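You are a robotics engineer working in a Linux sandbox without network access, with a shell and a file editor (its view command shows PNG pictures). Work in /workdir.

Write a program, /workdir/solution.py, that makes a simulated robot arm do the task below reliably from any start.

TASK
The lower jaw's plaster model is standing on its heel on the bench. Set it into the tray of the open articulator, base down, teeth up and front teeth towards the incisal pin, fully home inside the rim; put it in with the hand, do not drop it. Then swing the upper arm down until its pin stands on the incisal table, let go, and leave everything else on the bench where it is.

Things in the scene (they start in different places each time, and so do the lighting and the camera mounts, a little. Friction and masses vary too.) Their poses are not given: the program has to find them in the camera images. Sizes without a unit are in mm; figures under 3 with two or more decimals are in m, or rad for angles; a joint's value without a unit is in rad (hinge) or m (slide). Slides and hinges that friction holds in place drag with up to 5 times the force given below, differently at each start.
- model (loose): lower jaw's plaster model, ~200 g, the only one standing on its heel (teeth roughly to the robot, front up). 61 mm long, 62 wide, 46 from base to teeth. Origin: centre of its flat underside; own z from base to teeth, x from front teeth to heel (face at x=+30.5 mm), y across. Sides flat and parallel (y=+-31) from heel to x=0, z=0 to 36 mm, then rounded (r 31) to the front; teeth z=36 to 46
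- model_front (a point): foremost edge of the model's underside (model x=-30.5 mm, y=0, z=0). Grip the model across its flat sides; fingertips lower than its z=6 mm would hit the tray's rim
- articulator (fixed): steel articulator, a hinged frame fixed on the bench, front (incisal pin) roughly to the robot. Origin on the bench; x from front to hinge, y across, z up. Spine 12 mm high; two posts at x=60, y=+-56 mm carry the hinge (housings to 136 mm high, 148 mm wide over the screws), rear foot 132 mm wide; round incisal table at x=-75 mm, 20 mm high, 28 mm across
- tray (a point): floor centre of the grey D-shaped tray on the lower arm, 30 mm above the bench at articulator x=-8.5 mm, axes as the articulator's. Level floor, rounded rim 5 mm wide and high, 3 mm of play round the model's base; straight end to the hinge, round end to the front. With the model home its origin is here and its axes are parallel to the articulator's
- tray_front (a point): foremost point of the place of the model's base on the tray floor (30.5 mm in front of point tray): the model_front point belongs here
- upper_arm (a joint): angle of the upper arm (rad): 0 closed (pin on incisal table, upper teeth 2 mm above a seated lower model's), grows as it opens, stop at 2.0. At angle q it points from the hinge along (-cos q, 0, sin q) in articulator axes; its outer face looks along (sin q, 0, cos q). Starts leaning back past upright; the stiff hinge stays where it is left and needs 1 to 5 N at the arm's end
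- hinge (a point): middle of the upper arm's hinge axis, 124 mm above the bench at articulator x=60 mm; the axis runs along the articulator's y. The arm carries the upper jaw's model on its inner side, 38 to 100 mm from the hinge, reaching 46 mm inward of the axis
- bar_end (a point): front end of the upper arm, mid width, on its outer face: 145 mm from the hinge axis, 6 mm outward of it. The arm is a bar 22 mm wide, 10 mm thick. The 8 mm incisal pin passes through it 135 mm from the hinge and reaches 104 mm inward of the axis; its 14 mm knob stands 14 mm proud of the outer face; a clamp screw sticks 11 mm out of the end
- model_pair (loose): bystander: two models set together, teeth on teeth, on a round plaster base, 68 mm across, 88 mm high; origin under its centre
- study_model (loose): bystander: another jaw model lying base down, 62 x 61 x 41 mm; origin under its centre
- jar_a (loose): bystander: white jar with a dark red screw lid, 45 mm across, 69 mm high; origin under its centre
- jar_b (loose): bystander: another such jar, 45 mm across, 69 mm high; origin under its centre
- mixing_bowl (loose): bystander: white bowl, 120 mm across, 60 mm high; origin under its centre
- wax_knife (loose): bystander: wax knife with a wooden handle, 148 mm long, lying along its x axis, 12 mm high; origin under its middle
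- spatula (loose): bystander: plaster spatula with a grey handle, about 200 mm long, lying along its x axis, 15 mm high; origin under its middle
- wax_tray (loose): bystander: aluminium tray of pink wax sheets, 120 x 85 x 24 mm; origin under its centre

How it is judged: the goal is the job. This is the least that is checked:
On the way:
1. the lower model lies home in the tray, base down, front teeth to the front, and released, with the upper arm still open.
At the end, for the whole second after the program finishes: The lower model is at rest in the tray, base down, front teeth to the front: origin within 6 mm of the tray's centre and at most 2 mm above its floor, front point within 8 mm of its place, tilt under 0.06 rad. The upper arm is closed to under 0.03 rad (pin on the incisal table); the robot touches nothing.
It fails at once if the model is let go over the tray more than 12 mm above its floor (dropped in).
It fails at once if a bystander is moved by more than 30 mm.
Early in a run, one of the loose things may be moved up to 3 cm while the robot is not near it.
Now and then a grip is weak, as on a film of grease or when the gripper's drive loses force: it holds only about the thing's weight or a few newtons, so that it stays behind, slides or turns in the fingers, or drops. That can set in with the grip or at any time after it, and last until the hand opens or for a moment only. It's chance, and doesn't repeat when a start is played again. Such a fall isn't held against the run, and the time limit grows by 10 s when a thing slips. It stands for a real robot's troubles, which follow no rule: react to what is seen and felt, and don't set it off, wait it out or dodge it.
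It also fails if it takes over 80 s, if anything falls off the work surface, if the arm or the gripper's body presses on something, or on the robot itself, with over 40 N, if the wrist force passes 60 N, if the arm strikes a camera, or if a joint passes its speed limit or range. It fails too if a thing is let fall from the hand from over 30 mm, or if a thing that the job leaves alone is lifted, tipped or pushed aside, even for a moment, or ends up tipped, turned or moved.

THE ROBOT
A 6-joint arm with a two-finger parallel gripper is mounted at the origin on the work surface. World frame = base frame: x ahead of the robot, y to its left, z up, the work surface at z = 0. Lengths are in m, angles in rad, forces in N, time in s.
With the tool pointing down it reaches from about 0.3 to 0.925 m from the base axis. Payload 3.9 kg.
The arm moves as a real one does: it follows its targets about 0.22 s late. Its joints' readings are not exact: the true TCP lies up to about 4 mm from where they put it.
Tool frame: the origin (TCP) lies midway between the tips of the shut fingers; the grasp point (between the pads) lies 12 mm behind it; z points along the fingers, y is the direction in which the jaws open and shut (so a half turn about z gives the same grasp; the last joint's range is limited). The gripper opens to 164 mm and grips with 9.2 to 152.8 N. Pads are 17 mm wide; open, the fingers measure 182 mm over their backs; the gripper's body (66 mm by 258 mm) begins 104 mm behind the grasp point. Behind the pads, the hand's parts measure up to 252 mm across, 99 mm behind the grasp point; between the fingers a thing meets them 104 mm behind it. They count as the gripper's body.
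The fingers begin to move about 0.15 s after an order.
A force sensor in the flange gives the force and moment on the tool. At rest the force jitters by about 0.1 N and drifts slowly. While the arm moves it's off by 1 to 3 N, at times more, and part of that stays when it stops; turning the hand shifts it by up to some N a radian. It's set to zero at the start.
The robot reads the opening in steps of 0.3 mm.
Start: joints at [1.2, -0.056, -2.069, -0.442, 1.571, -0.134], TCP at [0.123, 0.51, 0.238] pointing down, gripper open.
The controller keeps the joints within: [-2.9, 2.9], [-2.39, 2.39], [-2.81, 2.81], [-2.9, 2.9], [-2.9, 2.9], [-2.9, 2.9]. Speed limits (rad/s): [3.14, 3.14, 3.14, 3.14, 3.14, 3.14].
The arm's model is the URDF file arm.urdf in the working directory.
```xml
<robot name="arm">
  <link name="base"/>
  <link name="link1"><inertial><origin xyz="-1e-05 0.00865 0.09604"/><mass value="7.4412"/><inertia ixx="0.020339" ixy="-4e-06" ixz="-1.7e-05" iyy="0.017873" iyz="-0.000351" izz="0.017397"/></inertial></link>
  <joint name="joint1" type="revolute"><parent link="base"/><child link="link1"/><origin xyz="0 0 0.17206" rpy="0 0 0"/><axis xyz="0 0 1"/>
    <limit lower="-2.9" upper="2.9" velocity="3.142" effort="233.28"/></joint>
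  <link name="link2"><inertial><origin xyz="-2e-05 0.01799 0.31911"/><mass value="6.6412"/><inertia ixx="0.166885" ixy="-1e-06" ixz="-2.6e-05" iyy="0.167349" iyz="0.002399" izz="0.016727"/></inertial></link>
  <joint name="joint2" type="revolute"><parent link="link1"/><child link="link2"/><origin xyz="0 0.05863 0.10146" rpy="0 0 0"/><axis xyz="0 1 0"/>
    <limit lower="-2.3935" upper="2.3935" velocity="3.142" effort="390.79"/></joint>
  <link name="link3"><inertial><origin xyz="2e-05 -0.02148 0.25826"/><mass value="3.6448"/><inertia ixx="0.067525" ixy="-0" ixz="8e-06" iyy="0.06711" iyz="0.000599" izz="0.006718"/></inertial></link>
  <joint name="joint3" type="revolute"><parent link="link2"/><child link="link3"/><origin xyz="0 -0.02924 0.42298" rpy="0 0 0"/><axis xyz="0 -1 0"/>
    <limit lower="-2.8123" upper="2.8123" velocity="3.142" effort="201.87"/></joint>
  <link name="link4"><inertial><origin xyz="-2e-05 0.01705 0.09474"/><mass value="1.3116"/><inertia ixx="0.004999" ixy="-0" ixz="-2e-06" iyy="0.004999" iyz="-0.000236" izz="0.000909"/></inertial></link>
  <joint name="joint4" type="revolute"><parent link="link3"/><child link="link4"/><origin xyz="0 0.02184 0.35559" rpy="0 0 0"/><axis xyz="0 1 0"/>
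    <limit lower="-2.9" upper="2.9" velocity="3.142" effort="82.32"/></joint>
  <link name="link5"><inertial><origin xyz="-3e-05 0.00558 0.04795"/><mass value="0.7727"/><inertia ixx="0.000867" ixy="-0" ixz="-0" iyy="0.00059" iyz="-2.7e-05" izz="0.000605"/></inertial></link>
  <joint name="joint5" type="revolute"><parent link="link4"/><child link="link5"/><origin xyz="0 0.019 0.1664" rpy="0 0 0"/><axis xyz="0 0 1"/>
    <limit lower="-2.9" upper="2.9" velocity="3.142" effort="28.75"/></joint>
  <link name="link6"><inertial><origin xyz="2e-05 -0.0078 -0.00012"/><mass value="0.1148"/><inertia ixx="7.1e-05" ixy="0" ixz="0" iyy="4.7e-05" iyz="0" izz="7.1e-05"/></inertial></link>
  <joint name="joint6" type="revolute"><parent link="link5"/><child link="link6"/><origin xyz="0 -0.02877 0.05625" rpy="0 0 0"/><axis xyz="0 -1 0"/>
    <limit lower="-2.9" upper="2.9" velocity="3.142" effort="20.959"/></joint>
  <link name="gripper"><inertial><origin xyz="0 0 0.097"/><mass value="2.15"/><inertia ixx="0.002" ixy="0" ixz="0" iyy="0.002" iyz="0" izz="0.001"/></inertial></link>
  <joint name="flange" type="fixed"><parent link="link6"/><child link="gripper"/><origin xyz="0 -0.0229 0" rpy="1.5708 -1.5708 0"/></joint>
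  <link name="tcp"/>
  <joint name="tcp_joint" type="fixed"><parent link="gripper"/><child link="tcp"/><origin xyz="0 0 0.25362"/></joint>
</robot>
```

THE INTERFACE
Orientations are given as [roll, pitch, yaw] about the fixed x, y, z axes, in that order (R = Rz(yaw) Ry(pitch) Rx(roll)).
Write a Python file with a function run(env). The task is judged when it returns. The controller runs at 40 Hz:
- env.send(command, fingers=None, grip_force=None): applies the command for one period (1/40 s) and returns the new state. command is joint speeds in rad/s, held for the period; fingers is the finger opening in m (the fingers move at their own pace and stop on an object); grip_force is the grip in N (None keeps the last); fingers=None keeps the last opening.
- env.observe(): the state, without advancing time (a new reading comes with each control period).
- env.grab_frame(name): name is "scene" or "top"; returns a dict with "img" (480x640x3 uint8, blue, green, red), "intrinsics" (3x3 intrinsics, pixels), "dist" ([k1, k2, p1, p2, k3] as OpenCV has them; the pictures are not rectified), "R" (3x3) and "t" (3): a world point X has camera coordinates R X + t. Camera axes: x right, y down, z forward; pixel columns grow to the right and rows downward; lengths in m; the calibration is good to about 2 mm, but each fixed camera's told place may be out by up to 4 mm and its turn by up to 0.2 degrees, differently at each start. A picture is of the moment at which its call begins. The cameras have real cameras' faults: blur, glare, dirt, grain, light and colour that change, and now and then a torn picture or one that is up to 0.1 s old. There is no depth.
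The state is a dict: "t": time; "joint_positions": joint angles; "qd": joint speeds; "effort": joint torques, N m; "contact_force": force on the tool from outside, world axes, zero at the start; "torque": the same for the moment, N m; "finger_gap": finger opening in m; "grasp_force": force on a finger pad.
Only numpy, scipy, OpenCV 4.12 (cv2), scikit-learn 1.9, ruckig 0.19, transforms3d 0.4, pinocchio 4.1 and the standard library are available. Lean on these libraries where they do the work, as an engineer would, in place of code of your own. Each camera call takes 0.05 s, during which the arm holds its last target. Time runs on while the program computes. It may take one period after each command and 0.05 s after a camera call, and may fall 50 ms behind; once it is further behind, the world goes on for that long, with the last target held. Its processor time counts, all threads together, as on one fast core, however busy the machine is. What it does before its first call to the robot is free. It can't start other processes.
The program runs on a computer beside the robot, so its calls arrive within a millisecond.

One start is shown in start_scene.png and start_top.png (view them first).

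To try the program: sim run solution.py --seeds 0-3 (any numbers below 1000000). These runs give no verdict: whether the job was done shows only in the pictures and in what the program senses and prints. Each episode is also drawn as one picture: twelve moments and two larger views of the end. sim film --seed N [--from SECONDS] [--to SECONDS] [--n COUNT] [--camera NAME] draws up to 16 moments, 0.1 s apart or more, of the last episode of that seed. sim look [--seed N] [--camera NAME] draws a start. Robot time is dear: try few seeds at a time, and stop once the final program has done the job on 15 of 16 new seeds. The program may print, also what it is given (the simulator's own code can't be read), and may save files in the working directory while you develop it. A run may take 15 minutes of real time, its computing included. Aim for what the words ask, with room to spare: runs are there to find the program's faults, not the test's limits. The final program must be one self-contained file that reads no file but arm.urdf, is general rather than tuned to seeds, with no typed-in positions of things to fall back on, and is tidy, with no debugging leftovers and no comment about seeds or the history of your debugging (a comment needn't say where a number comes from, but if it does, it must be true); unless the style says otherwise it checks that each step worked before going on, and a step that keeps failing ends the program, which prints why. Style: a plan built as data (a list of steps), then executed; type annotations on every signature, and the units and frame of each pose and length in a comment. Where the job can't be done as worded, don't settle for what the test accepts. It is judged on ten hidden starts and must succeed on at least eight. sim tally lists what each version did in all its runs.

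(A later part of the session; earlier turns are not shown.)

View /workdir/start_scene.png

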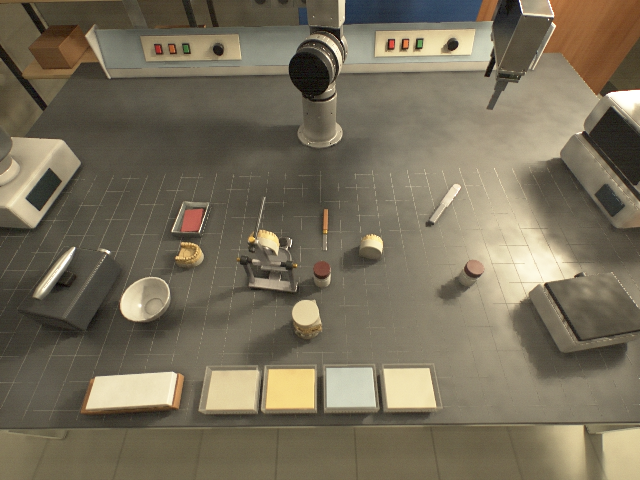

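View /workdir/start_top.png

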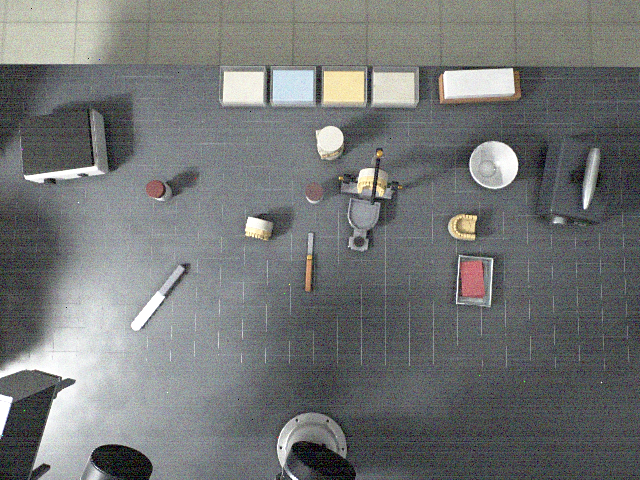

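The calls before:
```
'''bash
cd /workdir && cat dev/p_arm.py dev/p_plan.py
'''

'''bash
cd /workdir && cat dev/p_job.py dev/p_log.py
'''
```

```text

# ---------------------------------------------------------------- the robot

PERIOD = 0.025
LAG_PERIODS = 8  # how far the arm trails its targets
JOINT_RANGE = np.array([2.9, 2.39, 2.81, 2.9, 2.9, 2.9]) - 0.015
TOP_SPEED = 2.4  # rad/s
FLANGE_TO_TCP = 0.25362
PAD_SETBACK = 0.012  # from the TCP back to the grasp point
FINGER_HALF_WIDTH = 0.0085
KNOCK = 20.0  # N: a force that no free move should meet
FORCE_NOISE = 0.7  # N
GRIP_FORCE = 70.0  # N

# The wrist has two ways of holding the tool, told apart by the sign of joint 5. Slanting the tool outward close to
# the base takes the folded one; reaching down behind the articulator takes the straight one. The wrist changes
# over between these postures (rad, joints 2 to 5), high above everything on the bench.
FOLDED, STRAIGHT = -1, 1
RAISED = {FOLDED: (-0.1, -1.6, 2.35, -np.pi / 2), STRAIGHT: (0.0, -1.5, 0.0, np.pi / 2)}


def wrist_of(joints: Array) -> int:
    """FOLDED or STRAIGHT."""
    return int(np.sign(joints[4]))


def raised(wrist: int, like: Array) -> Array:
    """Joints (rad) of the raised posture, with the first and last joints as in `like`."""
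    return np.r_[like[0], RAISED[wrist], like[5]]


def ramp(length: float, speed: float, acceleration: float) -> Array:
    """The share of a move of that length done after each period; units are m or rad, and s."""
    if length < 1e-6:
        return np.ones(1)
    limits, trajectory = ruckig.InputParameter(1), ruckig.Trajectory(1)
    limits.current_position, limits.target_position = [0.0], [length]
    limits.max_velocity, limits.max_acceleration, limits.max_jerk = [speed], [acceleration], [10 * acceleration]
    ruckig.Ruckig(1).calculate(limits, trajectory)
    times = np.minimum(np.arange(PERIOD, trajectory.duration + PERIOD, PERIOD), trajectory.duration)
    return np.array([trajectory.at_time(time)[0][0] for time in times]) / length


class Arm:
    """The arm's kinematics and bulk."""

    def __init__(self) -> None:
        self.model = pin.buildModelFromUrdf("arm.urdf")
        self.data = self.model.createData()
        self.frame = self.model.getFrameId("tcp")

    def tool(self, joints: Array) -> Array:
        """The tool's pose for joints (rad)."""
        pin.framesForwardKinematics(self.model, self.data, joints)
        return self.data.oMf[self.frame].homogeneous.copy()

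    def solve_near(self, tool: Array, seed: Array) -> Array | None:
        """Joints (rad) near `seed` that give the tool a pose, whatever their range; None if out of reach."""
        joints = seed.copy()
        for _ in range(30):
            now = self.tool(joints)
            error = np.r_[tool[:3, 3] - now[:3, 3], pin.log3(tool[:3, :3] @ now[:3, :3].T)]
            if abs(error).max() < 1e-5:
                return joints
            jacobian = pin.computeFrameJacobian(self.model, self.data, joints, self.frame, pin.LOCAL_WORLD_ALIGNED)
            step = jacobian.T @ np.linalg.solve(jacobian @ jacobian.T + 1e-5 * np.eye(6), error)
            joints += step * min(1.0, 0.5 / abs(step).max())
        return None

    def solve(self, tool: Array, wrist: int, spare: float = 0.0) -> Array | None:
        """Joints (rad) for a tool pose, with `spare` (rad) left of their range and room between the links."""
        behind = apply(tool, -0.3 * EZ)
        seed = np.array([np.arctan2(behind[1], behind[0]), 0.6, -1.7, 1.9 if wrist == FOLDED else -1.0, wrist * 1.5, 0])
        seed[5] = heading(np.linalg.inv(self.tool(seed)) @ tool)
        joints = self.solve_near(tool, seed)
        if joints is None:
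            return None
        joints[5] = (joints[5] + np.pi) % (2 * np.pi) - np.pi
        roomy = -2.55 < joints[2] < -0.35 and abs(joints[3]) < 2.5 and 0.4 < wrist * joints[4] < 2.6
        return joints if roomy and np.all(abs(joints) < JOINT_RANGE - spare) else None

    def hand_blocks(self, joints: Array, opening: float) -> list[Block]:
        """The two fingers, each as tip and shank, at an opening (m)."""
        tool, inner = self.tool(joints), opening / 2
        return [block for side in (tool, tool @ pose(rotvec=np.pi * EZ)) for block in (
            Block(side, (-FINGER_HALF_WIDTH, inner, -0.050), (FINGER_HALF_WIDTH, inner + 0.009, 0.0)),
            Block(side, (-0.014, inner, -0.111), (0.014, inner + 0.013, -0.050)))]

    def body_blocks(self, joints: Array) -> list[Block]:
        """The gripper's body, the wrist, the forearm and the round housing between those two."""
        tool = self.tool(joints)
        forearm, wrist = (self.data.oMi[index].homogeneous.copy() for index in (3, 4))
        return [Block(tool, (-0.033, -0.129, -0.245), (0.033, 0.129, -0.111)),
                Block(tool, (-0.035, -0.035, -0.365), (0.035, 0.035, -0.245)),
                Block(wrist, (-0.036, -0.016, 0.0), (0.036, 0.054, 0.260)),
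                Block(forearm, (-0.040, -0.065, 0.0), (0.040, 0.015, 0.356)),
                *(Block(wrist @ pose(rotvec=turn * EY), (-0.048, -0.120, -0.028), (0.048, 0.042, 0.028))
                  for turn in np.radians([0, 60, 120]))]


@dataclass(frozen=True)
class Touch:
    """The tool's pose at a touch, and the force (N) and moment (N m) that it put on the flange, in world axes."""

    tool: Array
    wrench: Array

    @property
    def height(self) -> float:
        """The tool's height (m) above the bench."""
        return float(self.tool[2, 3])

    def place(self, origin: Array) -> Array:
        """Roughly where the touch was, as a level offset (m, world axes) from a point (m, world) at its height."""
        axis, force, moment = self.tool[:3, 2], self.wrench[:3], self.wrench[3:]
        lever = origin - apply(self.tool, -FLANGE_TO_TCP * EZ)
        along = (axis - axis[2] * EZ) / np.linalg.norm(axis[:2])
        across, load = np.cross(EZ, along), max(force[2], 1.0)
        # Across the hand it is taken from the moment about the fingers' axis, which force noise hardly disturbs.
        about = moment - np.cross(lever, force)
        return (-(about @ across) * along + (about @ axis) / (along @ axis) * across) / load


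class Robot(Arm):
    """The arm in motion. Every move stops short if it meets a force that it does not expect."""

    def __init__(self, env: Any) -> None:
        super().__init__()
        self.env = env
        self.state = env.observe()
        self.target = np.array(self.state["joint_positions"])  # rad
        self.opening = float(self.state["finger_gap"])  # m, as ordered
        self.watch: Callable[[], None] | None = None  # a check of the grip that runs during moves
        self.readings: deque[Array] = deque(maxlen=6)
        self.step_to(self.target)

    @property
    def joints(self) -> Array:
        """The measured joints (rad)."""
        return np.array(self.state["joint_positions"])

    @property
    def gap(self) -> float:
        """The measured finger opening (m)."""
        return float(self.state["finger_gap"])

    def step_to(self, joints: Array) -> None:
        """Spend one period moving the target to joints (rad), or as far as the top speed allows."""
        speeds = (joints - self.target) / PERIOD
        speeds /= max(1.0, abs(speeds).max() / TOP_SPEED)
        self.state = self.env.send(speeds, fingers=self.opening, grip_force=GRIP_FORCE)
        self.target = self.target + speeds * PERIOD
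        self.readings.append(np.r_[self.state["contact_force"], self.state["torque"]])

    def wait(self, seconds: float, until: Callable[[], bool] = lambda: False) -> None:
        """Hold still for a time, or until a condition is met."""
        for _ in range(round(seconds / PERIOD)):
            self.step_to(self.target)
            if until():
                return

    def settle(self) -> None:
        """Let the arm catch up with its target."""
        self.wait(0.2)
        self.wait(0.5, until=lambda: abs(self.state["qd"]).max() < 0.012)

    def open_to(self, opening: float) -> None:
        """Order an opening (m) and wait for the fingers to get there or to stop on something."""
        self.opening, self.watch = opening, None
        self.wait(0.25)
        self.wait(1.5, until=lambda: abs(self.gap - opening) < 0.001 or self.state["grasp_force"] > GRIP_FORCE / 2)

    def holds_something(self) -> bool:
        """Whether something keeps the fingers from shutting as far as they are ordered to."""
        return self.gap > self.opening + 0.004

    def grip_is_weak(self) -> bool:
        """Whether the pads press with much less than the ordered force."""
        return self.state["grasp_force"] < GRIP_FORCE / 3

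    def check_held(self) -> None:
        """Fail if the fingers have shut on nothing."""
        if not self.holds_something():
            raise StepFailed("the model slipped out of the fingers")

    def check_firm(self) -> None:
        """Fail if the fingers have shut on nothing or press too weakly."""
        self.check_held()
        if self.grip_is_weak():
            raise StepFailed("the grip has gone weak")

    def wrench(self, periods: int = 2) -> Array:
        """Force (N) and moment (N m) on the flange, world axes, averaged over the last few periods."""
        return np.mean(list(self.readings)[-periods:], axis=0)

    def tip_force(self, zero: Array) -> Array:
        """Force (N, world axes) near the fingertips since the wrench read `zero`.

        Across the fingers it is taken from the moment, which is far steadier than the force reading.
        """
        change, axis = self.wrench() - zero, self.tool(self.joints)[:3, 2]
        return axis * (change[:3] @ axis) + np.cross(change[3:], axis) / FLANGE_TO_TCP

    def follow(self, path: Iterable[Array], stop: Callable[[], bool] = lambda: False, limit: float = KNOCK) -> Array | None:
        """Send joint targets (rad), one a period; if `stop` comes true, halt and give the tool's pose at that time.

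        Fails if the force on the tool passes `limit` (N), or if the watch finds fault with the grip.
        """
        limit = max(limit, np.linalg.norm(self.wrench()[:3]) + 6.0)
        sent = deque([self.target], maxlen=LAG_PERIODS)
        for joints in path:
            if np.any(abs(joints) > JOINT_RANGE + 0.01):
                raise StepFailed("a move would leave a joint's range")
            self.step_to(joints)
            sent.append(self.target)
            knocked = np.linalg.norm(self.wrench()[:3]) > limit
            if knocked or stop():
                halted = self.tool(self.joints)
                while abs(self.target - sent[0]).max() > 1e-9:  # take back the targets not yet reached
                    self.step_to(sent[0])
                self.wait(0.15)
                if knocked:
                    raise StepFailed("the hand met something")
                return halted
            if self.watch is not None:
                self.watch()
        return None

    def track(self, tools: Iterable[Array]) -> Iterator[Array]:
        """Joint targets (rad) that take the tool through closely spaced poses, starting from where it is."""
        for tool in tools:
            joints = self.solve_near(tool, self.target)
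            if joints is None:
                raise StepFailed("a move would leave the arm's reach")
            yield joints

    def swing(self, joints: Array, speed: float = 2.2, acceleration: float = 5.0) -> None:
        """Move all joints in step to `joints` (rad); the limits (rad/s, rad/s^2) are the wrist's, twice the arm's."""
        change = joints - self.target
        length = abs(change * [2, 2, 2, 1, 1, 1]).max()
        self.follow(self.target + np.outer(ramp(length, speed, acceleration), change))

    def glide(self, tool: Array, speed: float = 0.2) -> None:
        """Move the tool to a pose along a straight line, at up to `speed` (m/s)."""
        start = self.tool(self.target)
        distance, turn = np.linalg.norm((tool - start)[:3, 3]), np.linalg.norm(pin.log3(start[:3, :3].T @ tool[:3, :3]))
        self.follow(self.track(line(start, tool, ramp(max(distance, 0.15 * turn), speed, 0.7))))

    def shift(self, offset: Array, speed: float = 0.2) -> None:
        """Move the tool by an offset (m, world axes) without turning it."""
        self.glide(pose(offset) @ self.tool(self.target), speed)

    def feel_down(self, distance: float, speed: float, force: float, give: float = 0.0) -> Touch | None:
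        """Lower the tool by up to `distance` (m) at `speed` (m/s) until it meets `force` (N) more than at first.

        It yields to sideways forces by `give` (m/s for each N).
        """
        self.settle()
        zero = self.wrench(6)

        def descent(tool: Array) -> Iterator[Array]:
            for _ in range(round(distance / speed / PERIOD) + LAG_PERIODS):
                sideways = self.tip_force(zero) * [1, 1, 0]
                drift = give * (sideways - np.clip(sideways, -FORCE_NOISE, FORCE_NOISE))
                tool = pose((np.clip(drift, -speed, speed) - speed * EZ) * PERIOD) @ tool
                yield tool

        halted = self.follow(self.track(descent(self.tool(self.target))), lambda: self.tip_force(zero)[2] > force,
                             KNOCK + np.linalg.norm(zero[:3]))
        return None if halted is None else Touch(halted, self.wrench(6) - zero)


# ---------------------------------------------------------------- choosing a grip

FINGER_ROOM = 0.028  # how much wider than the model the fingers open
STANDOFF = 0.085  # how far back along the fingers the hand waits before it grips
HOVER = 0.024  # height of the model's base over the tray's floor for the last look
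ENTRY = 0.040  # how far in front of the tray the model comes down to that height


@dataclass(frozen=True)
class Grip:
    """A way to hold the model: the tool's pose in the model frame, and the width (m) between the pads."""

    tool: Array
    width: float


def grips(point: Sequence[float], along: Array, across: Array, width: float) -> list[Grip]:
    """Both ways round of gripping at a point (m), fingers pointing `along`, jaws shutting `across` (model frame)."""
    frame = pose(point)
    frame[:3, :3] = np.c_[np.cross(across, along), across, along]
    return [Grip(frame @ pose(PAD_SETBACK * EZ, turn * EZ), width) for turn in (0.0, np.pi)]


def side_grips(*degrees: float) -> list[Grip]:
    """Grips on the flat sides; at 0 degrees the fingers point at the heel, at 90 at the base."""
    return [grip for angle in np.radians(degrees)
            for grip in grips((0.007, 0.0, 0.0225), np.cos(angle) * EX - np.sin(angle) * EZ, EY, MODEL_WIDTH)]


# Slanting in from the front, the hand can take the model off its heel and stays clear of the upper arm at the tray.
TRAY_GRIPS = side_grips(30, 40, 50)
# The others serve to stand a fallen model up; one that lies on a side is taken by its base and a row of teeth.
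ALL_GRIPS = TRAY_GRIPS + side_grips(0, 65, 90, 115, 140, -25, -45, -65, -90) + [
    grip for side in (-1, 1) for angle in np.radians([35, 50, 65])
    for grip in grips((0.006, -0.021 * side, TEETH_TOP / 2), np.cos(angle) * EX + side * np.sin(angle) * EY, EZ, TEETH_TOP)]


@dataclass(frozen=True)
class Transfer:
    """One carry of the model, to the tray or to a pose on the bench from which it can go there."""

    grip: Grip
    standoff: Array  # joints (rad) before the hand goes in to grip
    lift: float  # m
    turned: Array  # joints (rad) with the model turned as it will be put down, over a free place
    entry: Array | None = None  # the tool's pose in front of the tray, if that is the goal
    rest: Array | None = None  # the model's pose on the bench, if that is the goal


class Planner:
    """Finds grips and paths that are within the joints' range and clear of what stands on the bench."""

    def __init__(self, arm: Arm, home: Array, spot: Array, obstacles: Sequence[Block]) -> None:
        """`home` is the model's pose in the tray, `spot` a free place (m, world) on the bench."""
        self.arm, self.home, self.spot = arm, home, spot
        self.points = np.vstack([block.points() for block in obstacles]).T.copy()
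        self.outward = float(np.arctan2(spot[1], spot[0]))  # rad: the direction from the robot's base to the spot

    def clear(self, joints: Array, opening: float, held: Grip | None = None) -> bool:
        """Whether the robot at joints (rad) and a finger opening (m), and the model if held, touch nothing."""
        groups = [(self.arm.hand_blocks(joints, opening), 0.004, 0.004),
                  (self.arm.body_blocks(joints), 0.058 if held is None else 0.035, 0.012)]
        if held is not None:
            model = self.arm.tool(joints) @ np.linalg.inv(held.tool)
            groups.append(([Block(model, MODEL_POINTS.min(0), MODEL_POINTS.max(0))], 0.008, 0.010))
        return not any(block.corners()[:, 2].min() < height or block.touches(self.points, margin)
                       for blocks, height, margin in groups for block in blocks)

    def clear_way(self, start: Array, end: Array, opening: float, held: Grip | None = None) -> bool:
        """Whether all is clear along a joint move (rad), except close to its start, where the arm already is."""
        count = int(abs((end - start) * [5, 5, 4, 3, 2, 1]).max() / 0.2) + 2
        checks = (self.clear(joints, opening, held) for joints in np.linspace(start, end, count))
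        return any(itertools.islice(checks, 3)) and all(checks)

    def clear_line(self, start: Array, end: Array, held: Grip) -> bool:
        """Whether the model can be carried in a straight line from joints (rad) to a pose of the tool."""
        joints = start
        for tool in line(self.arm.tool(start), end, np.linspace(0, 1, 14)):
            joints = self.arm.solve_near(tool, joints)
            if joints is None or np.any(abs(joints) > JOINT_RANGE) or not self.clear(joints, held.width, held):
                return False
        return True

    def standoff(self, model: Array, grip: Grip, wrist: int, spare: float = 0.0) -> Array | None:
        """Joints (rad) from which the open hand can go straight in to a grip on the model and out again."""
        tool = model @ grip.tool
        if tool[2, 2] > -0.4:
            return None
        for stop in (tool, pose(0.05 * EZ) @ tool, tool @ pose(-STANDOFF / 2 * EZ), tool @ pose(-STANDOFF * EZ)):
            joints = self.arm.solve(stop, wrist, spare)
            if joints is None or not self.clear(joints, grip.width + FINGER_ROOM):
                return None
        return joints

    def lift_for(self, model: Array, grip: Grip, turned: Array, least: float) -> float | None:
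        """The lowest lift (m) from which the held model can swing to the joints `turned` (rad)."""
        for lift in least + np.array([0.0, 0.025, 0.05, 0.09]):
            joints = self.arm.solve(pose(lift * EZ) @ model @ grip.tool, wrist_of(turned))
            if joints is not None and self.clear(joints, grip.width, grip) and self.clear_way(joints, turned, grip.width, grip):
                return float(lift)
        return None

    @cached_property
    def tray_grips(self) -> list[Grip]:
        """The grips with which the joints' range lets the hand seat the model and draw back."""
        return [grip for grip in TRAY_GRIPS
                if all(self.arm.solve(self.home @ grip.tool @ pose(-back * EZ), FOLDED, 0.02) is not None
                       for back in (0.0, STANDOFF))]

    def to_tray(self, model: Array, now: Array) -> Transfer | None:
        """A transfer that takes the model from a pose to the tray in one grip, for an arm now at joints (rad)."""
        options = [(grip, standoff) for grip in self.tray_grips
                   if (standoff := self.standoff(model, grip, FOLDED)) is not None]
        # Prefer not to roll the hand over; after that the flattest grip, which hides the tray least from above.
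        options.sort(key=lambda option: (abs(option[1][5] - now[5]) > np.pi / 2, -option[0].tool[2, 2]))
        error = np.linalg.inv(self.home) @ model
        in_tray = np.linalg.norm(error[:3, 3]) < 0.02 and np.linalg.norm(pin.log3(error[:3, :3])) < 0.4
        for grip, standoff in options:
            if in_tray:  # it only has to be lifted and seated anew
                hover = self.home @ pose(HOVER * EZ) @ grip.tool
                return Transfer(grip, standoff, HOVER, self.arm.solve_near(hover, standoff), entry=hover)
            for (height, back), yaw in itertools.product(((0.06, 0.03), (0.06, 0.05), (0.085, 0.05)),
                                                         (0.0, 0.25, -0.25, 0.5, -0.5, 0.7, -0.7)):
                entry = self.home @ pose(-ENTRY * EX + (height - TRAY[2]) * EZ) @ grip.tool
                place = self.spot * (1 - back / np.linalg.norm(self.spot)) + height * EZ
                turned = self.arm.solve(resting("base", place, self.outward + yaw) @ grip.tool, FOLDED, 0.04)
                if turned is not None and self.clear_line(turned, entry, grip):
                    if lift := self.lift_for(model, grip, turned, 0.05):
                        return Transfer(grip, standoff, lift, turned, entry=entry)
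        return None

    def to_bench(self, model: Array, now: Array) -> Transfer | None:
        """The shortest transfer, for an arm now at joints (rad), to a resting pose that is nearer the goal."""
        rests = [(abs(yaw), resting(rest, self.spot, self.outward + turn + yaw))
                 for rest, turn in (("heel", np.pi), ("base", 0.0))
                 for yaw in (0.0, 0.25, -0.25, 0.45, -0.45, 0.7, -0.7, 1.4, -1.4, 2.3, -2.3, np.pi)]
        ready = [off < 1.0 and any(self.standoff(rest, grip, FOLDED, 0.08) is not None for grip in self.tray_grips)
                 for off, rest in rests]
        options = []
        for grip, wrist in itertools.product(ALL_GRIPS, (FOLDED, STRAIGHT)):
            standoff = self.standoff(model, grip, wrist)
            for is_ready, (off, rest) in zip(ready, rests) if standoff is not None else ():
                tool = rest @ grip.tool
                down = self.arm.solve(tool, wrist) if tool[2, 2] < -0.4 else None
                if down is not None:
                    cost = abs(down - standoff).max() + 0.5 * abs(standoff - now).max() + 3 * (wrist != FOLDED)
                    options.append((cost + (0 if is_ready else 20 + 5 * off), grip, wrist, standoff, rest))
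        for _, grip, wrist, standoff, rest in sorted(options, key=lambda option: option[0]):
            for height in (0.015, 0.06) if self.standoff(rest, grip, wrist) is not None else ():
                turned = self.arm.solve(pose(height * EZ) @ rest @ grip.tool, wrist)
                if turned is not None and (lift := self.lift_for(model, grip, turned, height)):
                    return Transfer(grip, standoff, lift, turned, rest=rest)
        return None

    def route(self, start: Array, end: Array, opening: float) -> list[Array]:
        """Joint waypoints (rad) that bring the empty hand from `start` to `end`."""
        up, over = raised(wrist_of(start), start), raised(wrist_of(end), end)
        ways = [[end], [over, end], [up, over, end]] if wrist_of(start) == wrist_of(end) else [[up, over, end]]
        for way in ways:
            if all(self.clear_way(a, b, opening) for a, b in zip([start, *way], way)):
                return way
        raise StepFailed("there is no clear way for the arm")
```

```text

# ---------------------------------------------------------------- the job

GLIMPSED, SEEN, CLEARLY_SEEN = 0.3, 0.45, 0.66  # correlations of the drawn model with the pictures
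MOST_RESTANDS = 4
TOUCH = 2.5  # N: a light touch of the held model
PRESS = 8.5  # N: more than the hinge's drag at the fingertips
KNOB_OVERLAP = 0.030  # how far below the pin's knob the fingertips reach when they push it
ON_THE_RIM = np.array([0.011, 0.011, 0.0])  # an offset (m, articulator axes) at which the model cannot enter the tray
HOME_DEPTH = 0.7 * RIM_HEIGHT  # how far below the rim's top the model must go to be inside it
SEAT_STEP = 0.0035  # how far to move away from the part of the rim that is in the way
# How far each camera's measure of the held model can be off (m, world axes). The slanting one takes height for x.
VIEW_ERROR = {"top": np.array([0.0012, 0.003, 1.0]), "scene": np.array([0.004, 0.0025, 1.0])}


@dataclass
class Job:
    """The robot and what it knows so far. Poses are in the world frame."""

    robot: Robot
    shifts: dict[str, Array] = field(default_factory=lambda: {name: np.zeros(2) for name in CAMERAS})  # pixels
    articulator: Array | None = None
    arm_angle: float = 0.0  # rad
    jars: list[Block] = field(default_factory=list)
    spot: Array | None = None  # where the model stood (m, world): free bench once it is lifted
    first_views: dict[str, View] = field(default_factory=dict)  # the bench before anything was touched
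    model: Array | None = None  # the model's pose when last seen or put down
    transfer: Transfer | None = None
    restands: int = 0  # how often the model has been stood on the bench for another grip
    gripped_at: Array | None = None  # the tool's pose at the last grip
    # From where the joints put the held model to where a camera saw it (m, world axes), with the camera's name.
    offsets: list[tuple[str, Array]] = field(default_factory=list)
    way_back: list[Array] = field(default_factory=list)  # tool poses that lead back over the free place

    @property
    def home(self) -> Array:
        """The model's pose when it lies in the tray."""
        return self.articulator @ pose(TRAY)

    @property
    def offset(self) -> Array:
        """The best estimate of how far the held model is from where the joints put it (m, world axes)."""
        if not self.offsets:
            return np.zeros(3)
        return np.average([offset for _, offset in self.offsets], 0, [VIEW_ERROR[name] ** -2 for name, _ in self.offsets])

    @property
    def seated(self) -> Array:
        """The tool's pose, as the joints read it, that puts the held model in the tray."""
        return pose(-self.offset) @ self.home @ self.transfer.grip.tool

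    def planner(self) -> Planner:
        """A planner for the bench as last seen."""
        blocks = lower_blocks(self.articulator) + upper_blocks(self.articulator, self.arm_angle) + self.jars
        return Planner(self.robot, self.home, self.spot, blocks)

    def look(self, behind_articulator: bool = True) -> dict[str, View]:
        """Fresh pictures with the arm at rest, masked where the robot or the upper arm is in the way."""
        robot = self.robot
        robot.settle()
        covers = robot.hand_blocks(robot.joints, robot.gap) + robot.body_blocks(robot.joints)
        if behind_articulator:
            covers += upper_blocks(self.articulator, self.arm_angle)
        frames = [{name: robot.env.grab_frame(name) for name in CAMERAS} for _ in range(3)]
        return {name: View([pair[name] for pair in frames], self.shifts[name], covers) for name in CAMERAS}

    def travel(self, joints: Array) -> None:
        """Bring the empty hand to joints (rad) by a clear way."""
        for waypoint in self.planner().route(self.robot.target, joints, self.robot.opening):
            self.robot.swing(waypoint)


def find_the_articulator(job: Job) -> None:
    """Locate the articulator, and bring the two cameras to agree on it."""
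    job.articulator, job.shifts = find_articulator(job.look(behind_articulator=False))


def survey_the_bench(job: Job) -> None:
    """Measure the upper arm's angle, and find the jars and the model that stands on its heel."""
    job.arm_angle = find_arm_angle(job.look(behind_articulator=False), job.articulator)
    if job.arm_angle < 1.4:
        raise StepFailed("the upper arm does not look open")
    views = job.look()
    places = yellow_places(views)
    seen = find_model(views, [resting("heel", place, np.pi + yaw) for place in places for yaw in (-0.5, -0.17, 0.17, 0.5)], 0.036)
    if seen.score < SEEN:
        raise StepFailed("no model standing on its heel is to be seen")
    job.model, job.jars, job.first_views = seen.model, find_jars(views), views
    job.spot = apply(seen.model, MODEL_CENTRE) * [1, 1, 0]


def choose_a_grip(job: Job) -> None:
    """Plan the next carry: to the tray if one grip can do that, else to a better pose on the bench."""
    planner = job.planner()
    transfer = planner.to_tray(job.model, job.robot.target)
    if transfer is None and job.restands < MOST_RESTANDS:
        transfer = planner.to_bench(job.model, job.robot.target)
    if transfer is None:
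        raise StepFailed("no grip that leads to the tray is within reach and clear of the other things")
    job.transfer = transfer


def reach_for_the_model(job: Job) -> None:
    """Bring the open hand near the model, and follow it if it has been moved in the meantime."""
    for _ in range(3):
        job.robot.opening = job.transfer.grip.width + FINGER_ROOM
        job.travel(job.transfer.standoff)
        views, before = job.look(), apply(job.model, MODEL_CENTRE)
        guesses = [pose(before, yaw * EZ) @ pose(-before) @ job.model for yaw in (0.0, -0.3, 0.3)]
        seen = find_model(views, guesses, 0.036)
        if seen.score < SEEN:
            raise StepFailed("the model is not where it was")
        after = apply(seen.model, MODEL_CENTRE)
        if job.gripped_at is None:
            job.spot = after * [1, 1, 0]
        jars = find_jars(views)
        hidden = [old for old in job.jars if all(np.linalg.norm(old.frame - jar.frame) > 0.04 for jar in jars)]
        job.model, job.jars = seen.model, jars + hidden
        choose_a_grip(job)
        if np.linalg.norm(after - before) < 0.005 and abs(job.transfer.standoff - job.robot.target).max() < 0.15:
            return
    raise StepFailed("the model does not stay in one place")


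def check_width(job: Job) -> None:
    """Fail unless the fingers are as far apart as the model is wide."""
    if abs(job.robot.gap - job.transfer.grip.width) > 0.0025:
        raise StepFailed(f"the fingers are {job.robot.gap * 1000:.1f} mm apart, so they do not hold the model squarely")


def shut_the_fingers(job: Job) -> None:
    """Grip the model where the hand is."""
    robot = job.robot
    robot.open_to(job.transfer.grip.width - 0.015)
    robot.wait(0.15)
    check_width(job)
    robot.watch = robot.check_firm


def grip_the_model(job: Job) -> None:
    """Go in along the fingers and shut them."""
    robot = job.robot
    job.way_back, job.gripped_at = [], pose(-job.offset) @ job.model @ job.transfer.grip.tool
    robot.glide(job.gripped_at @ pose(-STANDOFF * EZ))
    robot.glide(job.gripped_at, 0.1)
    robot.settle()
    shut_the_fingers(job)


def lift_the_model(job: Job) -> None:
    """Lift the model straight up."""
    job.robot.shift(job.transfer.lift * EZ)


def grip_afresh(job: Job) -> None:
    """Open and shut the fingers again, provided that the model has not left the place where it stood."""
    robot = job.robot
    robot.watch = None
    if robot.tool(robot.target)[2, 3] > job.gripped_at[2, 3] + 0.005:
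        raise StepFailed("the model has already been moved")
    robot.glide(job.gripped_at, 0.03)
    robot.open_to(job.transfer.grip.width + FINGER_ROOM)
    shut_the_fingers(job)


def turn_the_model(job: Job) -> None:
    """Turn the model as it is to be put down, over its free place."""
    job.way_back = [job.robot.tool(job.transfer.turned)]
    job.robot.swing(job.transfer.turned, 2.2, 4.0)
    check_width(job)


def stand_it_on_the_bench(job: Job) -> None:
    """Put the model down in a pose from which another grip can take it on."""
    robot, transfer = job.robot, job.transfer
    job.restands += 1
    robot.glide(pose(0.007 * EZ) @ transfer.rest @ transfer.grip.tool)
    job.way_back = []
    if robot.feel_down(0.016, 0.010, TOUCH) is None:
        raise StepFailed("the model did not touch the bench")
    job.model = transfer.rest
    let_go(job)


def see_held_model(job: Job, least_score: float = SEEN) -> None:
    """Measure how far the held model is from where the joints put it; fail if it has slid or turned in the hand."""
    views, tool = job.look(), job.robot.tool(job.robot.joints)
    check_width(job)
    told = tool @ np.linalg.inv(job.transfer.grip.tool)
    expected = pose(job.offset) @ told
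    freedoms = np.vstack([LEVEL * [1, 1, 1, 1, 1, 0.1], np.r_[0, 0, 0, 0.1 * tool[:3, 1]]])
    seen = {name: find_model({name: view}, [expected], 0.012, freedoms)
            for name, view in views.items() if unhidden({name: view}, expected)}
    if not seen:
        return
    best = max(seen.values(), key=lambda sighting: sighting.score)
    error = np.linalg.inv(expected) @ best.model
    slid, turned = np.linalg.norm(apply(error, MODEL_CENTRE) - MODEL_CENTRE), np.linalg.norm(pin.log3(error[:3, :3]))
    if best.score < least_score or slid > 0.012 or turned > 0.17:
        raise StepFailed(f"the model has moved in the fingers ({slid * 1000:.0f} mm, {turned:.2f} rad, match {best.score:.2f})")
    job.offsets += [(name, apply(sighting.model, MODEL_CENTRE) - apply(told, MODEL_CENTRE))
                    for name, sighting in seen.items() if sighting.score > least_score]


def carry_over_the_tray(job: Job) -> None:
    """Bring the model in under the upper arm, and see where it is there."""
    robot, transfer = job.robot, job.transfer
    robot.check_firm()
    robot.watch = robot.check_held  # from here on the tray is the nearest place to put the model down
    for tool, speed in ((transfer.entry, 0.3), (pose(HOVER * EZ) @ job.seated, 0.08)):
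        robot.glide(tool, speed)
        job.way_back.insert(0, tool)
    see_held_model(job, GLIMPSED)


def seat_the_model(job: Job) -> None:
    """Feel for the top of the rim, then for the floor: the model is home when it goes a rim's height lower."""
    robot, seated = job.robot, job.seated
    touches: list[Touch] = []

    def try_at(offset: Array) -> Touch:
        """Lower the model with the tool moved level by `offset` (m, world axes) from `seated`."""
        if touches:
            above = max(touch.height for touch in touches) + 0.002
            robot.shift((above - robot.tool(robot.target)[2, 3]) * EZ)
        else:
            above = seated[2, 3] + RIM_HEIGHT + 0.013
        robot.glide(pose(offset + (above - seated[2, 3]) * EZ) @ seated, 0.06)
        touch = robot.feel_down(0.012 if touches else 0.020, 0.006 if touches else 0.008, TOUCH, give=0.003)
        if touch is None:
            raise StepFailed("the model did not touch the tray")
        touches.append(touch)
        return touch

    def is_home(touch: Touch) -> bool:
        return max(other.height for other in touches) - touch.height > HOME_DEPTH

    on_the_rim, offset = job.articulator[:3, :3] @ ON_THE_RIM, np.zeros(3)
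    try_at(on_the_rim)
    for attempt in range(7):
        touch = try_at(offset)
        if is_home(touch):
            job.way_back, job.model = [], job.home
            return
        if robot.grip_is_weak():
            job.way_back = []
            raise StepFailed("the grip has gone weak with the model on the rim")
        contact = np.clip(touch.place(apply(touch.tool @ np.linalg.inv(job.transfer.grip.tool), np.zeros(3))), -0.03, 0.03)
        offset = offset - SEAT_STEP * contact / np.linalg.norm(contact)
        if attempt == 2:  # a model that is held askew shows the rim's full height only on its lower side
            try_at(-on_the_rim)
        lowest = min(touches, key=lambda other: other.height)
        if is_home(lowest):
            offset = (lowest.tool - seated)[:3, 3] * [1, 1, 0]
    raise StepFailed("the model does not go in between the rims")


def let_go(job: Job) -> None:
    """Open the fingers and draw them back along their length."""
    robot = job.robot
    robot.open_to(job.transfer.grip.width + FINGER_ROOM)
    if robot.gap < robot.opening - 0.005:
        raise StepFailed("the fingers do not open")
    robot.glide(robot.tool(robot.target) @ pose(-STANDOFF * EZ))


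def check_the_seat(job: Job) -> None:
    """See that the released model lies inside the rim."""
    job.travel(raised(FOLDED, job.robot.target))
    seen = find_model(job.look(), [job.home], 0.016)
    error = np.linalg.inv(job.home) @ seen.model
    if seen.score < GLIMPSED or abs(error[:2, 3]).max() > 0.010 or abs(heading(error)) > 0.2:
        raise StepFailed("the model does not look home in the tray")


def pushing_pose(articulator: Array, angle: float) -> Array:
    """Pose of the shut hand, pointing down, that just touches the upper arm when that is open by `angle` (rad).

    While the arm stands steep, the fingers' side bears on the pin's knob; after that their tips' edge bears on the
    outer face. Either way the contact stays on the same spot of the fingers, so they do not rub.
    """
    knob = apply(bar_frame(angle), [(-edge, 0.0, KNOB_TOP) for edge in KNOB_EDGES])
    handover = np.arccos((KNOB_TOP - BAR_FACE) / KNOB_OVERLAP)
    if angle > handover:
        tip_edge = np.array([knob[:, 0].max(), 0.0, knob[0, 2] - KNOB_OVERLAP])
    else:
        tip_edge = apply(bar_frame(angle), (KNOB_OVERLAP * np.sin(handover) - KNOB_EDGES[0], 0.0, BAR_FACE))
    return articulator @ pose(tip_edge + FINGER_HALF_WIDTH * EX, np.pi * EX)


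def swing_the_arm_down(job: Job) -> None:
    """Push the upper arm round with the shut fingers, until the pin is felt to stand on the incisal table."""
    robot = job.robot
    start, nearly_shut = job.arm_angle + 0.2, 0.06
    first = pushing_pose(job.articulator, start)
    over = pose((max(apply(job.articulator @ bar_frame(job.arm_angle), CLAMP_SCREW)[2] + 0.03 - first[2, 3], 0.0)) * EZ) @ first
    options = [(joints, turn) for turn in (pose(), pose(rotvec=np.pi * EZ))
               if (joints := robot.solve(over @ turn, STRAIGHT, 0.25)) is not None]
    if not options:
        raise StepFailed("the back of the upper arm is out of reach")
    joints, turn = min(options, key=lambda option: abs(option[0][5] - robot.target[5]))
    robot.opening = 0.0
    job.travel(joints)
    robot.glide(first @ turn, 0.12)
    angles = start + (nearly_shut - start) * ramp(start - nearly_shut, 0.55, 1.0)
    robot.follow(robot.track(pushing_pose(job.articulator, angle) @ turn for angle in angles), limit=40.0)
    shut = pushing_pose(job.articulator, 0.0)[2, 3]
    for _ in range(2):  # the first touch may only be the hinge's drag
        touch = robot.feel_down(robot.tool(robot.target)[2, 3] - shut + 0.014, 0.004, PRESS)
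        if touch is not None and touch.height < shut + 0.006:
            return
    raise StepFailed("the upper arm did not stop on the incisal table")


def lift_the_hand_off(job: Job) -> None:
    """Raise the hand above the upper arm's reach."""
    job.robot.shift(max(0.3 - job.robot.tool(job.robot.target)[2, 3], 0.0) * EZ, 0.35)


def measure_the_arm(job: Job) -> None:
    """Swing the hand out of the cameras' way and measure the upper arm's angle."""
    lift_the_hand_off(job)
    aside = raised(wrist_of(job.robot.target), job.robot.target)
    aside[0] = np.copysign(0.6, -aside[0])
    job.robot.swing(aside)
    job.arm_angle = find_arm_angle(job.look(behind_articulator=False), job.articulator)


def check_it_is_shut(job: Job) -> None:
    """See that the upper arm has stayed down."""
    measure_the_arm(job)
    if job.arm_angle > 0.12:
        raise StepFailed(f"the upper arm is still open by {job.arm_angle:.2f} rad")


def put_it_down(job: Job) -> bool:
    """Take the model back to its free place and lower it, if it is still held; whether it still is then."""
    robot = job.robot
    robot.watch = None
    robot.wait(0.2)
    while job.way_back and robot.holds_something():
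        robot.glide(job.way_back.pop(0), 0.3)
        if not job.way_back and np.linalg.norm((robot.tool(robot.target) - job.home)[:2, 3]) > 0.08:
            robot.shift(min(0.05 - robot.tool(robot.target)[2, 3], 0.0) * EZ, 0.06)
    job.way_back = []
    if robot.holds_something():
        robot.feel_down(robot.tool(robot.target)[2, 3] - 0.013, 0.012, TOUCH)
    return robot.holds_something()


def search_for_the_model(job: Job, near: Array) -> Sighting:
    """Find the model however it has come to lie, on the bench or in the tray, starting near a point (m, world)."""
    views, sightings = job.look(), []
    on_tray = apply(job.home, RIM_HEIGHT / 2 * EZ)
    yaws = np.linspace(-np.pi, np.pi, 16, endpoint=False)
    for place in sorted(yellow_places(views), key=lambda point: np.linalg.norm(point - near))[:3]:
        if np.linalg.norm((place - on_tray)[:2]) < 0.035:
            place = on_tray
        seen = find_model(views, [resting(rest, place, yaw) for rest in RESTS for yaw in yaws], 0.030)
        # Another plaster model is told from this one by having been there from the start.
        if np.linalg.norm(place - job.spot) < 0.08 or find_model(job.first_views, [seen.model], 0.036).score < seen.score - 0.12:
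            sightings.append(seen)
            if seen.score > CLEARLY_SEEN:
                break
    return max(sightings, key=lambda sighting: sighting.score, default=Sighting(np.eye(4), 0.0))


def recover_the_model(job: Job) -> None:
    """Get back to an empty hand and a model whose pose is known."""
    robot = job.robot
    was_put_down = put_it_down(job)
    tip = robot.tool(robot.target)[:3, 3]
    if tip[2] < 0.15:
        let_go(job)
    seen = search_for_the_model(job, tip) if was_put_down else None
    if seen is None or seen.score < CLEARLY_SEEN:
        job.travel(raised(wrist_of(robot.target), robot.target))
        seen = search_for_the_model(job, tip)
    if seen.score < SEEN:
        raise StepFailed("the model is not to be seen")
    job.model = seen.model


def report(job: Job) -> None:
    """Say that the job is done."""
    print(f"{job.robot.state['t']:.1f} s: the model is in the tray and the articulator is shut.")


# ---------------------------------------------------------------- the plan

@dataclass(frozen=True)
class Step:
    """A step of the plan. Its action raises StepFailed unless it has worked."""

    name: str
    action: Callable[[Job], None]
    on_failure: str  # the step to go to if it fails
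    attempts: int = 3  # the program ends when it has failed this often
    when: Callable[[Job], bool] = lambda job: True  # it is skipped otherwise
    then: str | None = None  # the step to go to if it works, if that is not the next one


END = "end"
RECOVER = "recover the model"
LATE = 72.0  # s: after this there is no time for a last look
PLAN = [
    Step("find the articulator", find_the_articulator, "find the articulator"),
    Step("survey the bench", survey_the_bench, "survey the bench"),
    Step("choose a grip", choose_a_grip, RECOVER),
    Step("reach for the model", reach_for_the_model, RECOVER),
    Step("grip it", grip_the_model, RECOVER),
    Step("lift it", lift_the_model, "grip it afresh", attempts=8),
    Step("turn it", turn_the_model, RECOVER, attempts=5),
    Step("stand it on the bench", stand_it_on_the_bench, RECOVER,
         when=lambda job: job.transfer.rest is not None, then="choose a grip"),
    Step("check the hold", see_held_model, RECOVER),
    Step("carry it over the tray", carry_over_the_tray, RECOVER),
    Step("seat it", seat_the_model, RECOVER),
    Step("let go", let_go, RECOVER),
    Step("check the seat", check_the_seat, RECOVER),
    Step("swing the upper arm down", swing_the_arm_down, "measure the upper arm"),
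    Step("lift the hand off", lift_the_hand_off, "lift the hand off"),
    Step("check it is shut", check_it_is_shut, "measure the upper arm", when=lambda job: job.robot.state["t"] < LATE),
    Step("report", report, END, then=END),
    # Reached only after a failure.
    Step("grip it afresh", grip_afresh, RECOVER, attempts=5, then="lift it"),
    Step(RECOVER, recover_the_model, RECOVER, then="choose a grip"),
    Step("measure the upper arm", measure_the_arm, "measure the upper arm", then="swing the upper arm down"),
]


def execute(plan: Sequence[Step], job: Job) -> None:
    """Carry out the steps; give up on one that keeps failing."""
    index = {step.name: number for number, step in enumerate(plan)} | {END: len(plan)}
    failures: Counter[str] = Counter()
    number = 0
    while number < len(plan):
        step = plan[number]
        number += 1
        if not step.when(job):
            continue
        try:
            step.action(job)
        except StepFailed as reason:
            failures[step.name] += 1
            print(f"{job.robot.state['t']:.1f} s: '{step.name}' failed: {reason}")
            if failures[step.name] == step.attempts:
                print(f"Giving up: '{step.name}' has failed {step.attempts} times.")
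                return
            number = index[step.on_failure]
        else:
            number = index[step.then] if step.then else number


def run(env: Any) -> None:
    """Do the job."""
    execute(PLAN, Job(Robot(env)))

# ======== development logging (not part of the solution)
import pickle, hashlib, dataclasses, time as _time
_L=[]; _LOOKS=[]; _tag=['']; _J=[None]
np.set_printoptions(suppress=True,linewidth=200,legacy='1.25')
_st=Robot.step_to
def _step(self,j):
    _st(self,j); s=self.state
    _L.append((_tag[0],s['t'],self.target.copy(),s['joint_positions'],s['contact_force'],s['torque'],s['finger_gap'],s['grasp_force']))
Robot.step_to=_step
_vi=View.__init__
def _vinit(self,frames,shift,covers=()):
    _vi(self,frames,shift,covers); _LOOKS.append(dict(tag=_tag[0],frames=[dict(frames[0],img=cv2.imencode('.png',self.image[60:400,130:520].round().astype(np.uint8),[cv2.IMWRITE_PNG_COMPRESSION,1])[1])],shift=shift,covers=[(b.frame,b.low,b.high) for b in covers]))
View.__init__=_vinit
_fm=find_model
def find_model(views,guesses,radius,freedoms=LEVEL):
    guesses=list(guesses); r=_fm(views,guesses,radius,freedoms); share=lambda v:round(float(np.average(crop(v.open,patch_corner(v,r.model)),weights=1.000001-draw_model(v,r.model,patch_corner(v,r.model))[...,0])),2); (_LOOKS[-1] if 'found' not in _LOOKS[-1] or 'recover' in _tag[0] and len(guesses)>1 and r.score>_LOOKS[-1]['score'] else {}).update(score=r.score,found=r.model,guesses=guesses,freedoms=freedoms,radius=radius)
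    if guesses:
        e=np.linalg.inv(guesses[0])@r.model; c=apply(r.model,MODEL_CENTRE)
        print(f'   fit {r.score:.2f} views',[share(v) for v in views.values()], *(('d',((c-apply(guesses[0],MODEL_CENTRE))*1e3).round(1)[:2],'rot',pin.log3(e[:3,:3]).round(3)) if len(guesses)<4 else ('at',c.round(3),'down',(-r.model[2,:3]).round(1))))
    return r
_fd=Robot.feel_down
def _feel(self,*a,**k):
    n=len(_L); r=_fd(self,*a,**k); j=_J[0]
    F=np.array([l[4] for l in _L[n:]])
    R=j.articulator[:3,:3].T; print('   feel',*(['None'] if r is None else (round(r.height*1e3,1), (R@(r.tool-j.seated)[:3,3]*1e3).round(1),'F',(R@r.wrench[:3]).round(1),*(('cop',(R@r.place(apply(r.tool@np.linalg.inv(j.transfer.grip.tool),np.zeros(3)))*1e3)[:2].round(),'off',(j.offset[:2]*1e3).round(1)) if _tag[0]=='seat it' else ())))); return r
Robot.feel_down=_feel
def _wrap(s):
    def act(job):
        _tag[0]=s.name; _J[0]=job; t=job.robot.state['t']; n=len(_L)
        try: s.action(job)
        finally:
            x=''
            if s.name=='choose a grip' and job.transfer: x=('tray' if job.transfer.rest is None else 'BENCH',round(np.degrees(np.arctan2(-job.transfer.grip.tool[2,2],job.transfer.grip.tool[0,2]))),job.transfer.standoff.round(2),job.transfer.lift,job.transfer.turned.round(2))
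            if s.name in('survey the bench','check it is shut'): x=(job.articulator[:2,3].round(3),round(heading(job.articulator),2),'q',round(job.arm_angle,3),len(job.jars))
            if len(_L)>n:
                F=np.array([l[4] for l in _L[n:]]); x=(x,'dF',round(np.linalg.norm(F-F[0],axis=1).max(),1),'gap',round(job.robot.gap*1e3,1),'gf',round(min(l[7] for l in _L[n:])))
            s.name in ('find the articulator','report','lift the hand off') or print(f'{t:5.1f} {s.name}',*x)
    return dataclasses.replace(s,action=act)
PLAN=[_wrap(s) for s in PLAN]
_run=run
def run(env):
    try: _run(env)
    finally:
        j=_J[0]; h=hashlib.md5(_LOOKS[0]['frames'][0]['t'].tobytes()).hexdigest()[:6]; print('log',h)
        pickle.dump(dict(L=_L,looks=_LOOKS,A=j.articulator,spot=j.spot),open(f'/workdir/data/run_{h}.pkl','wb'))
```

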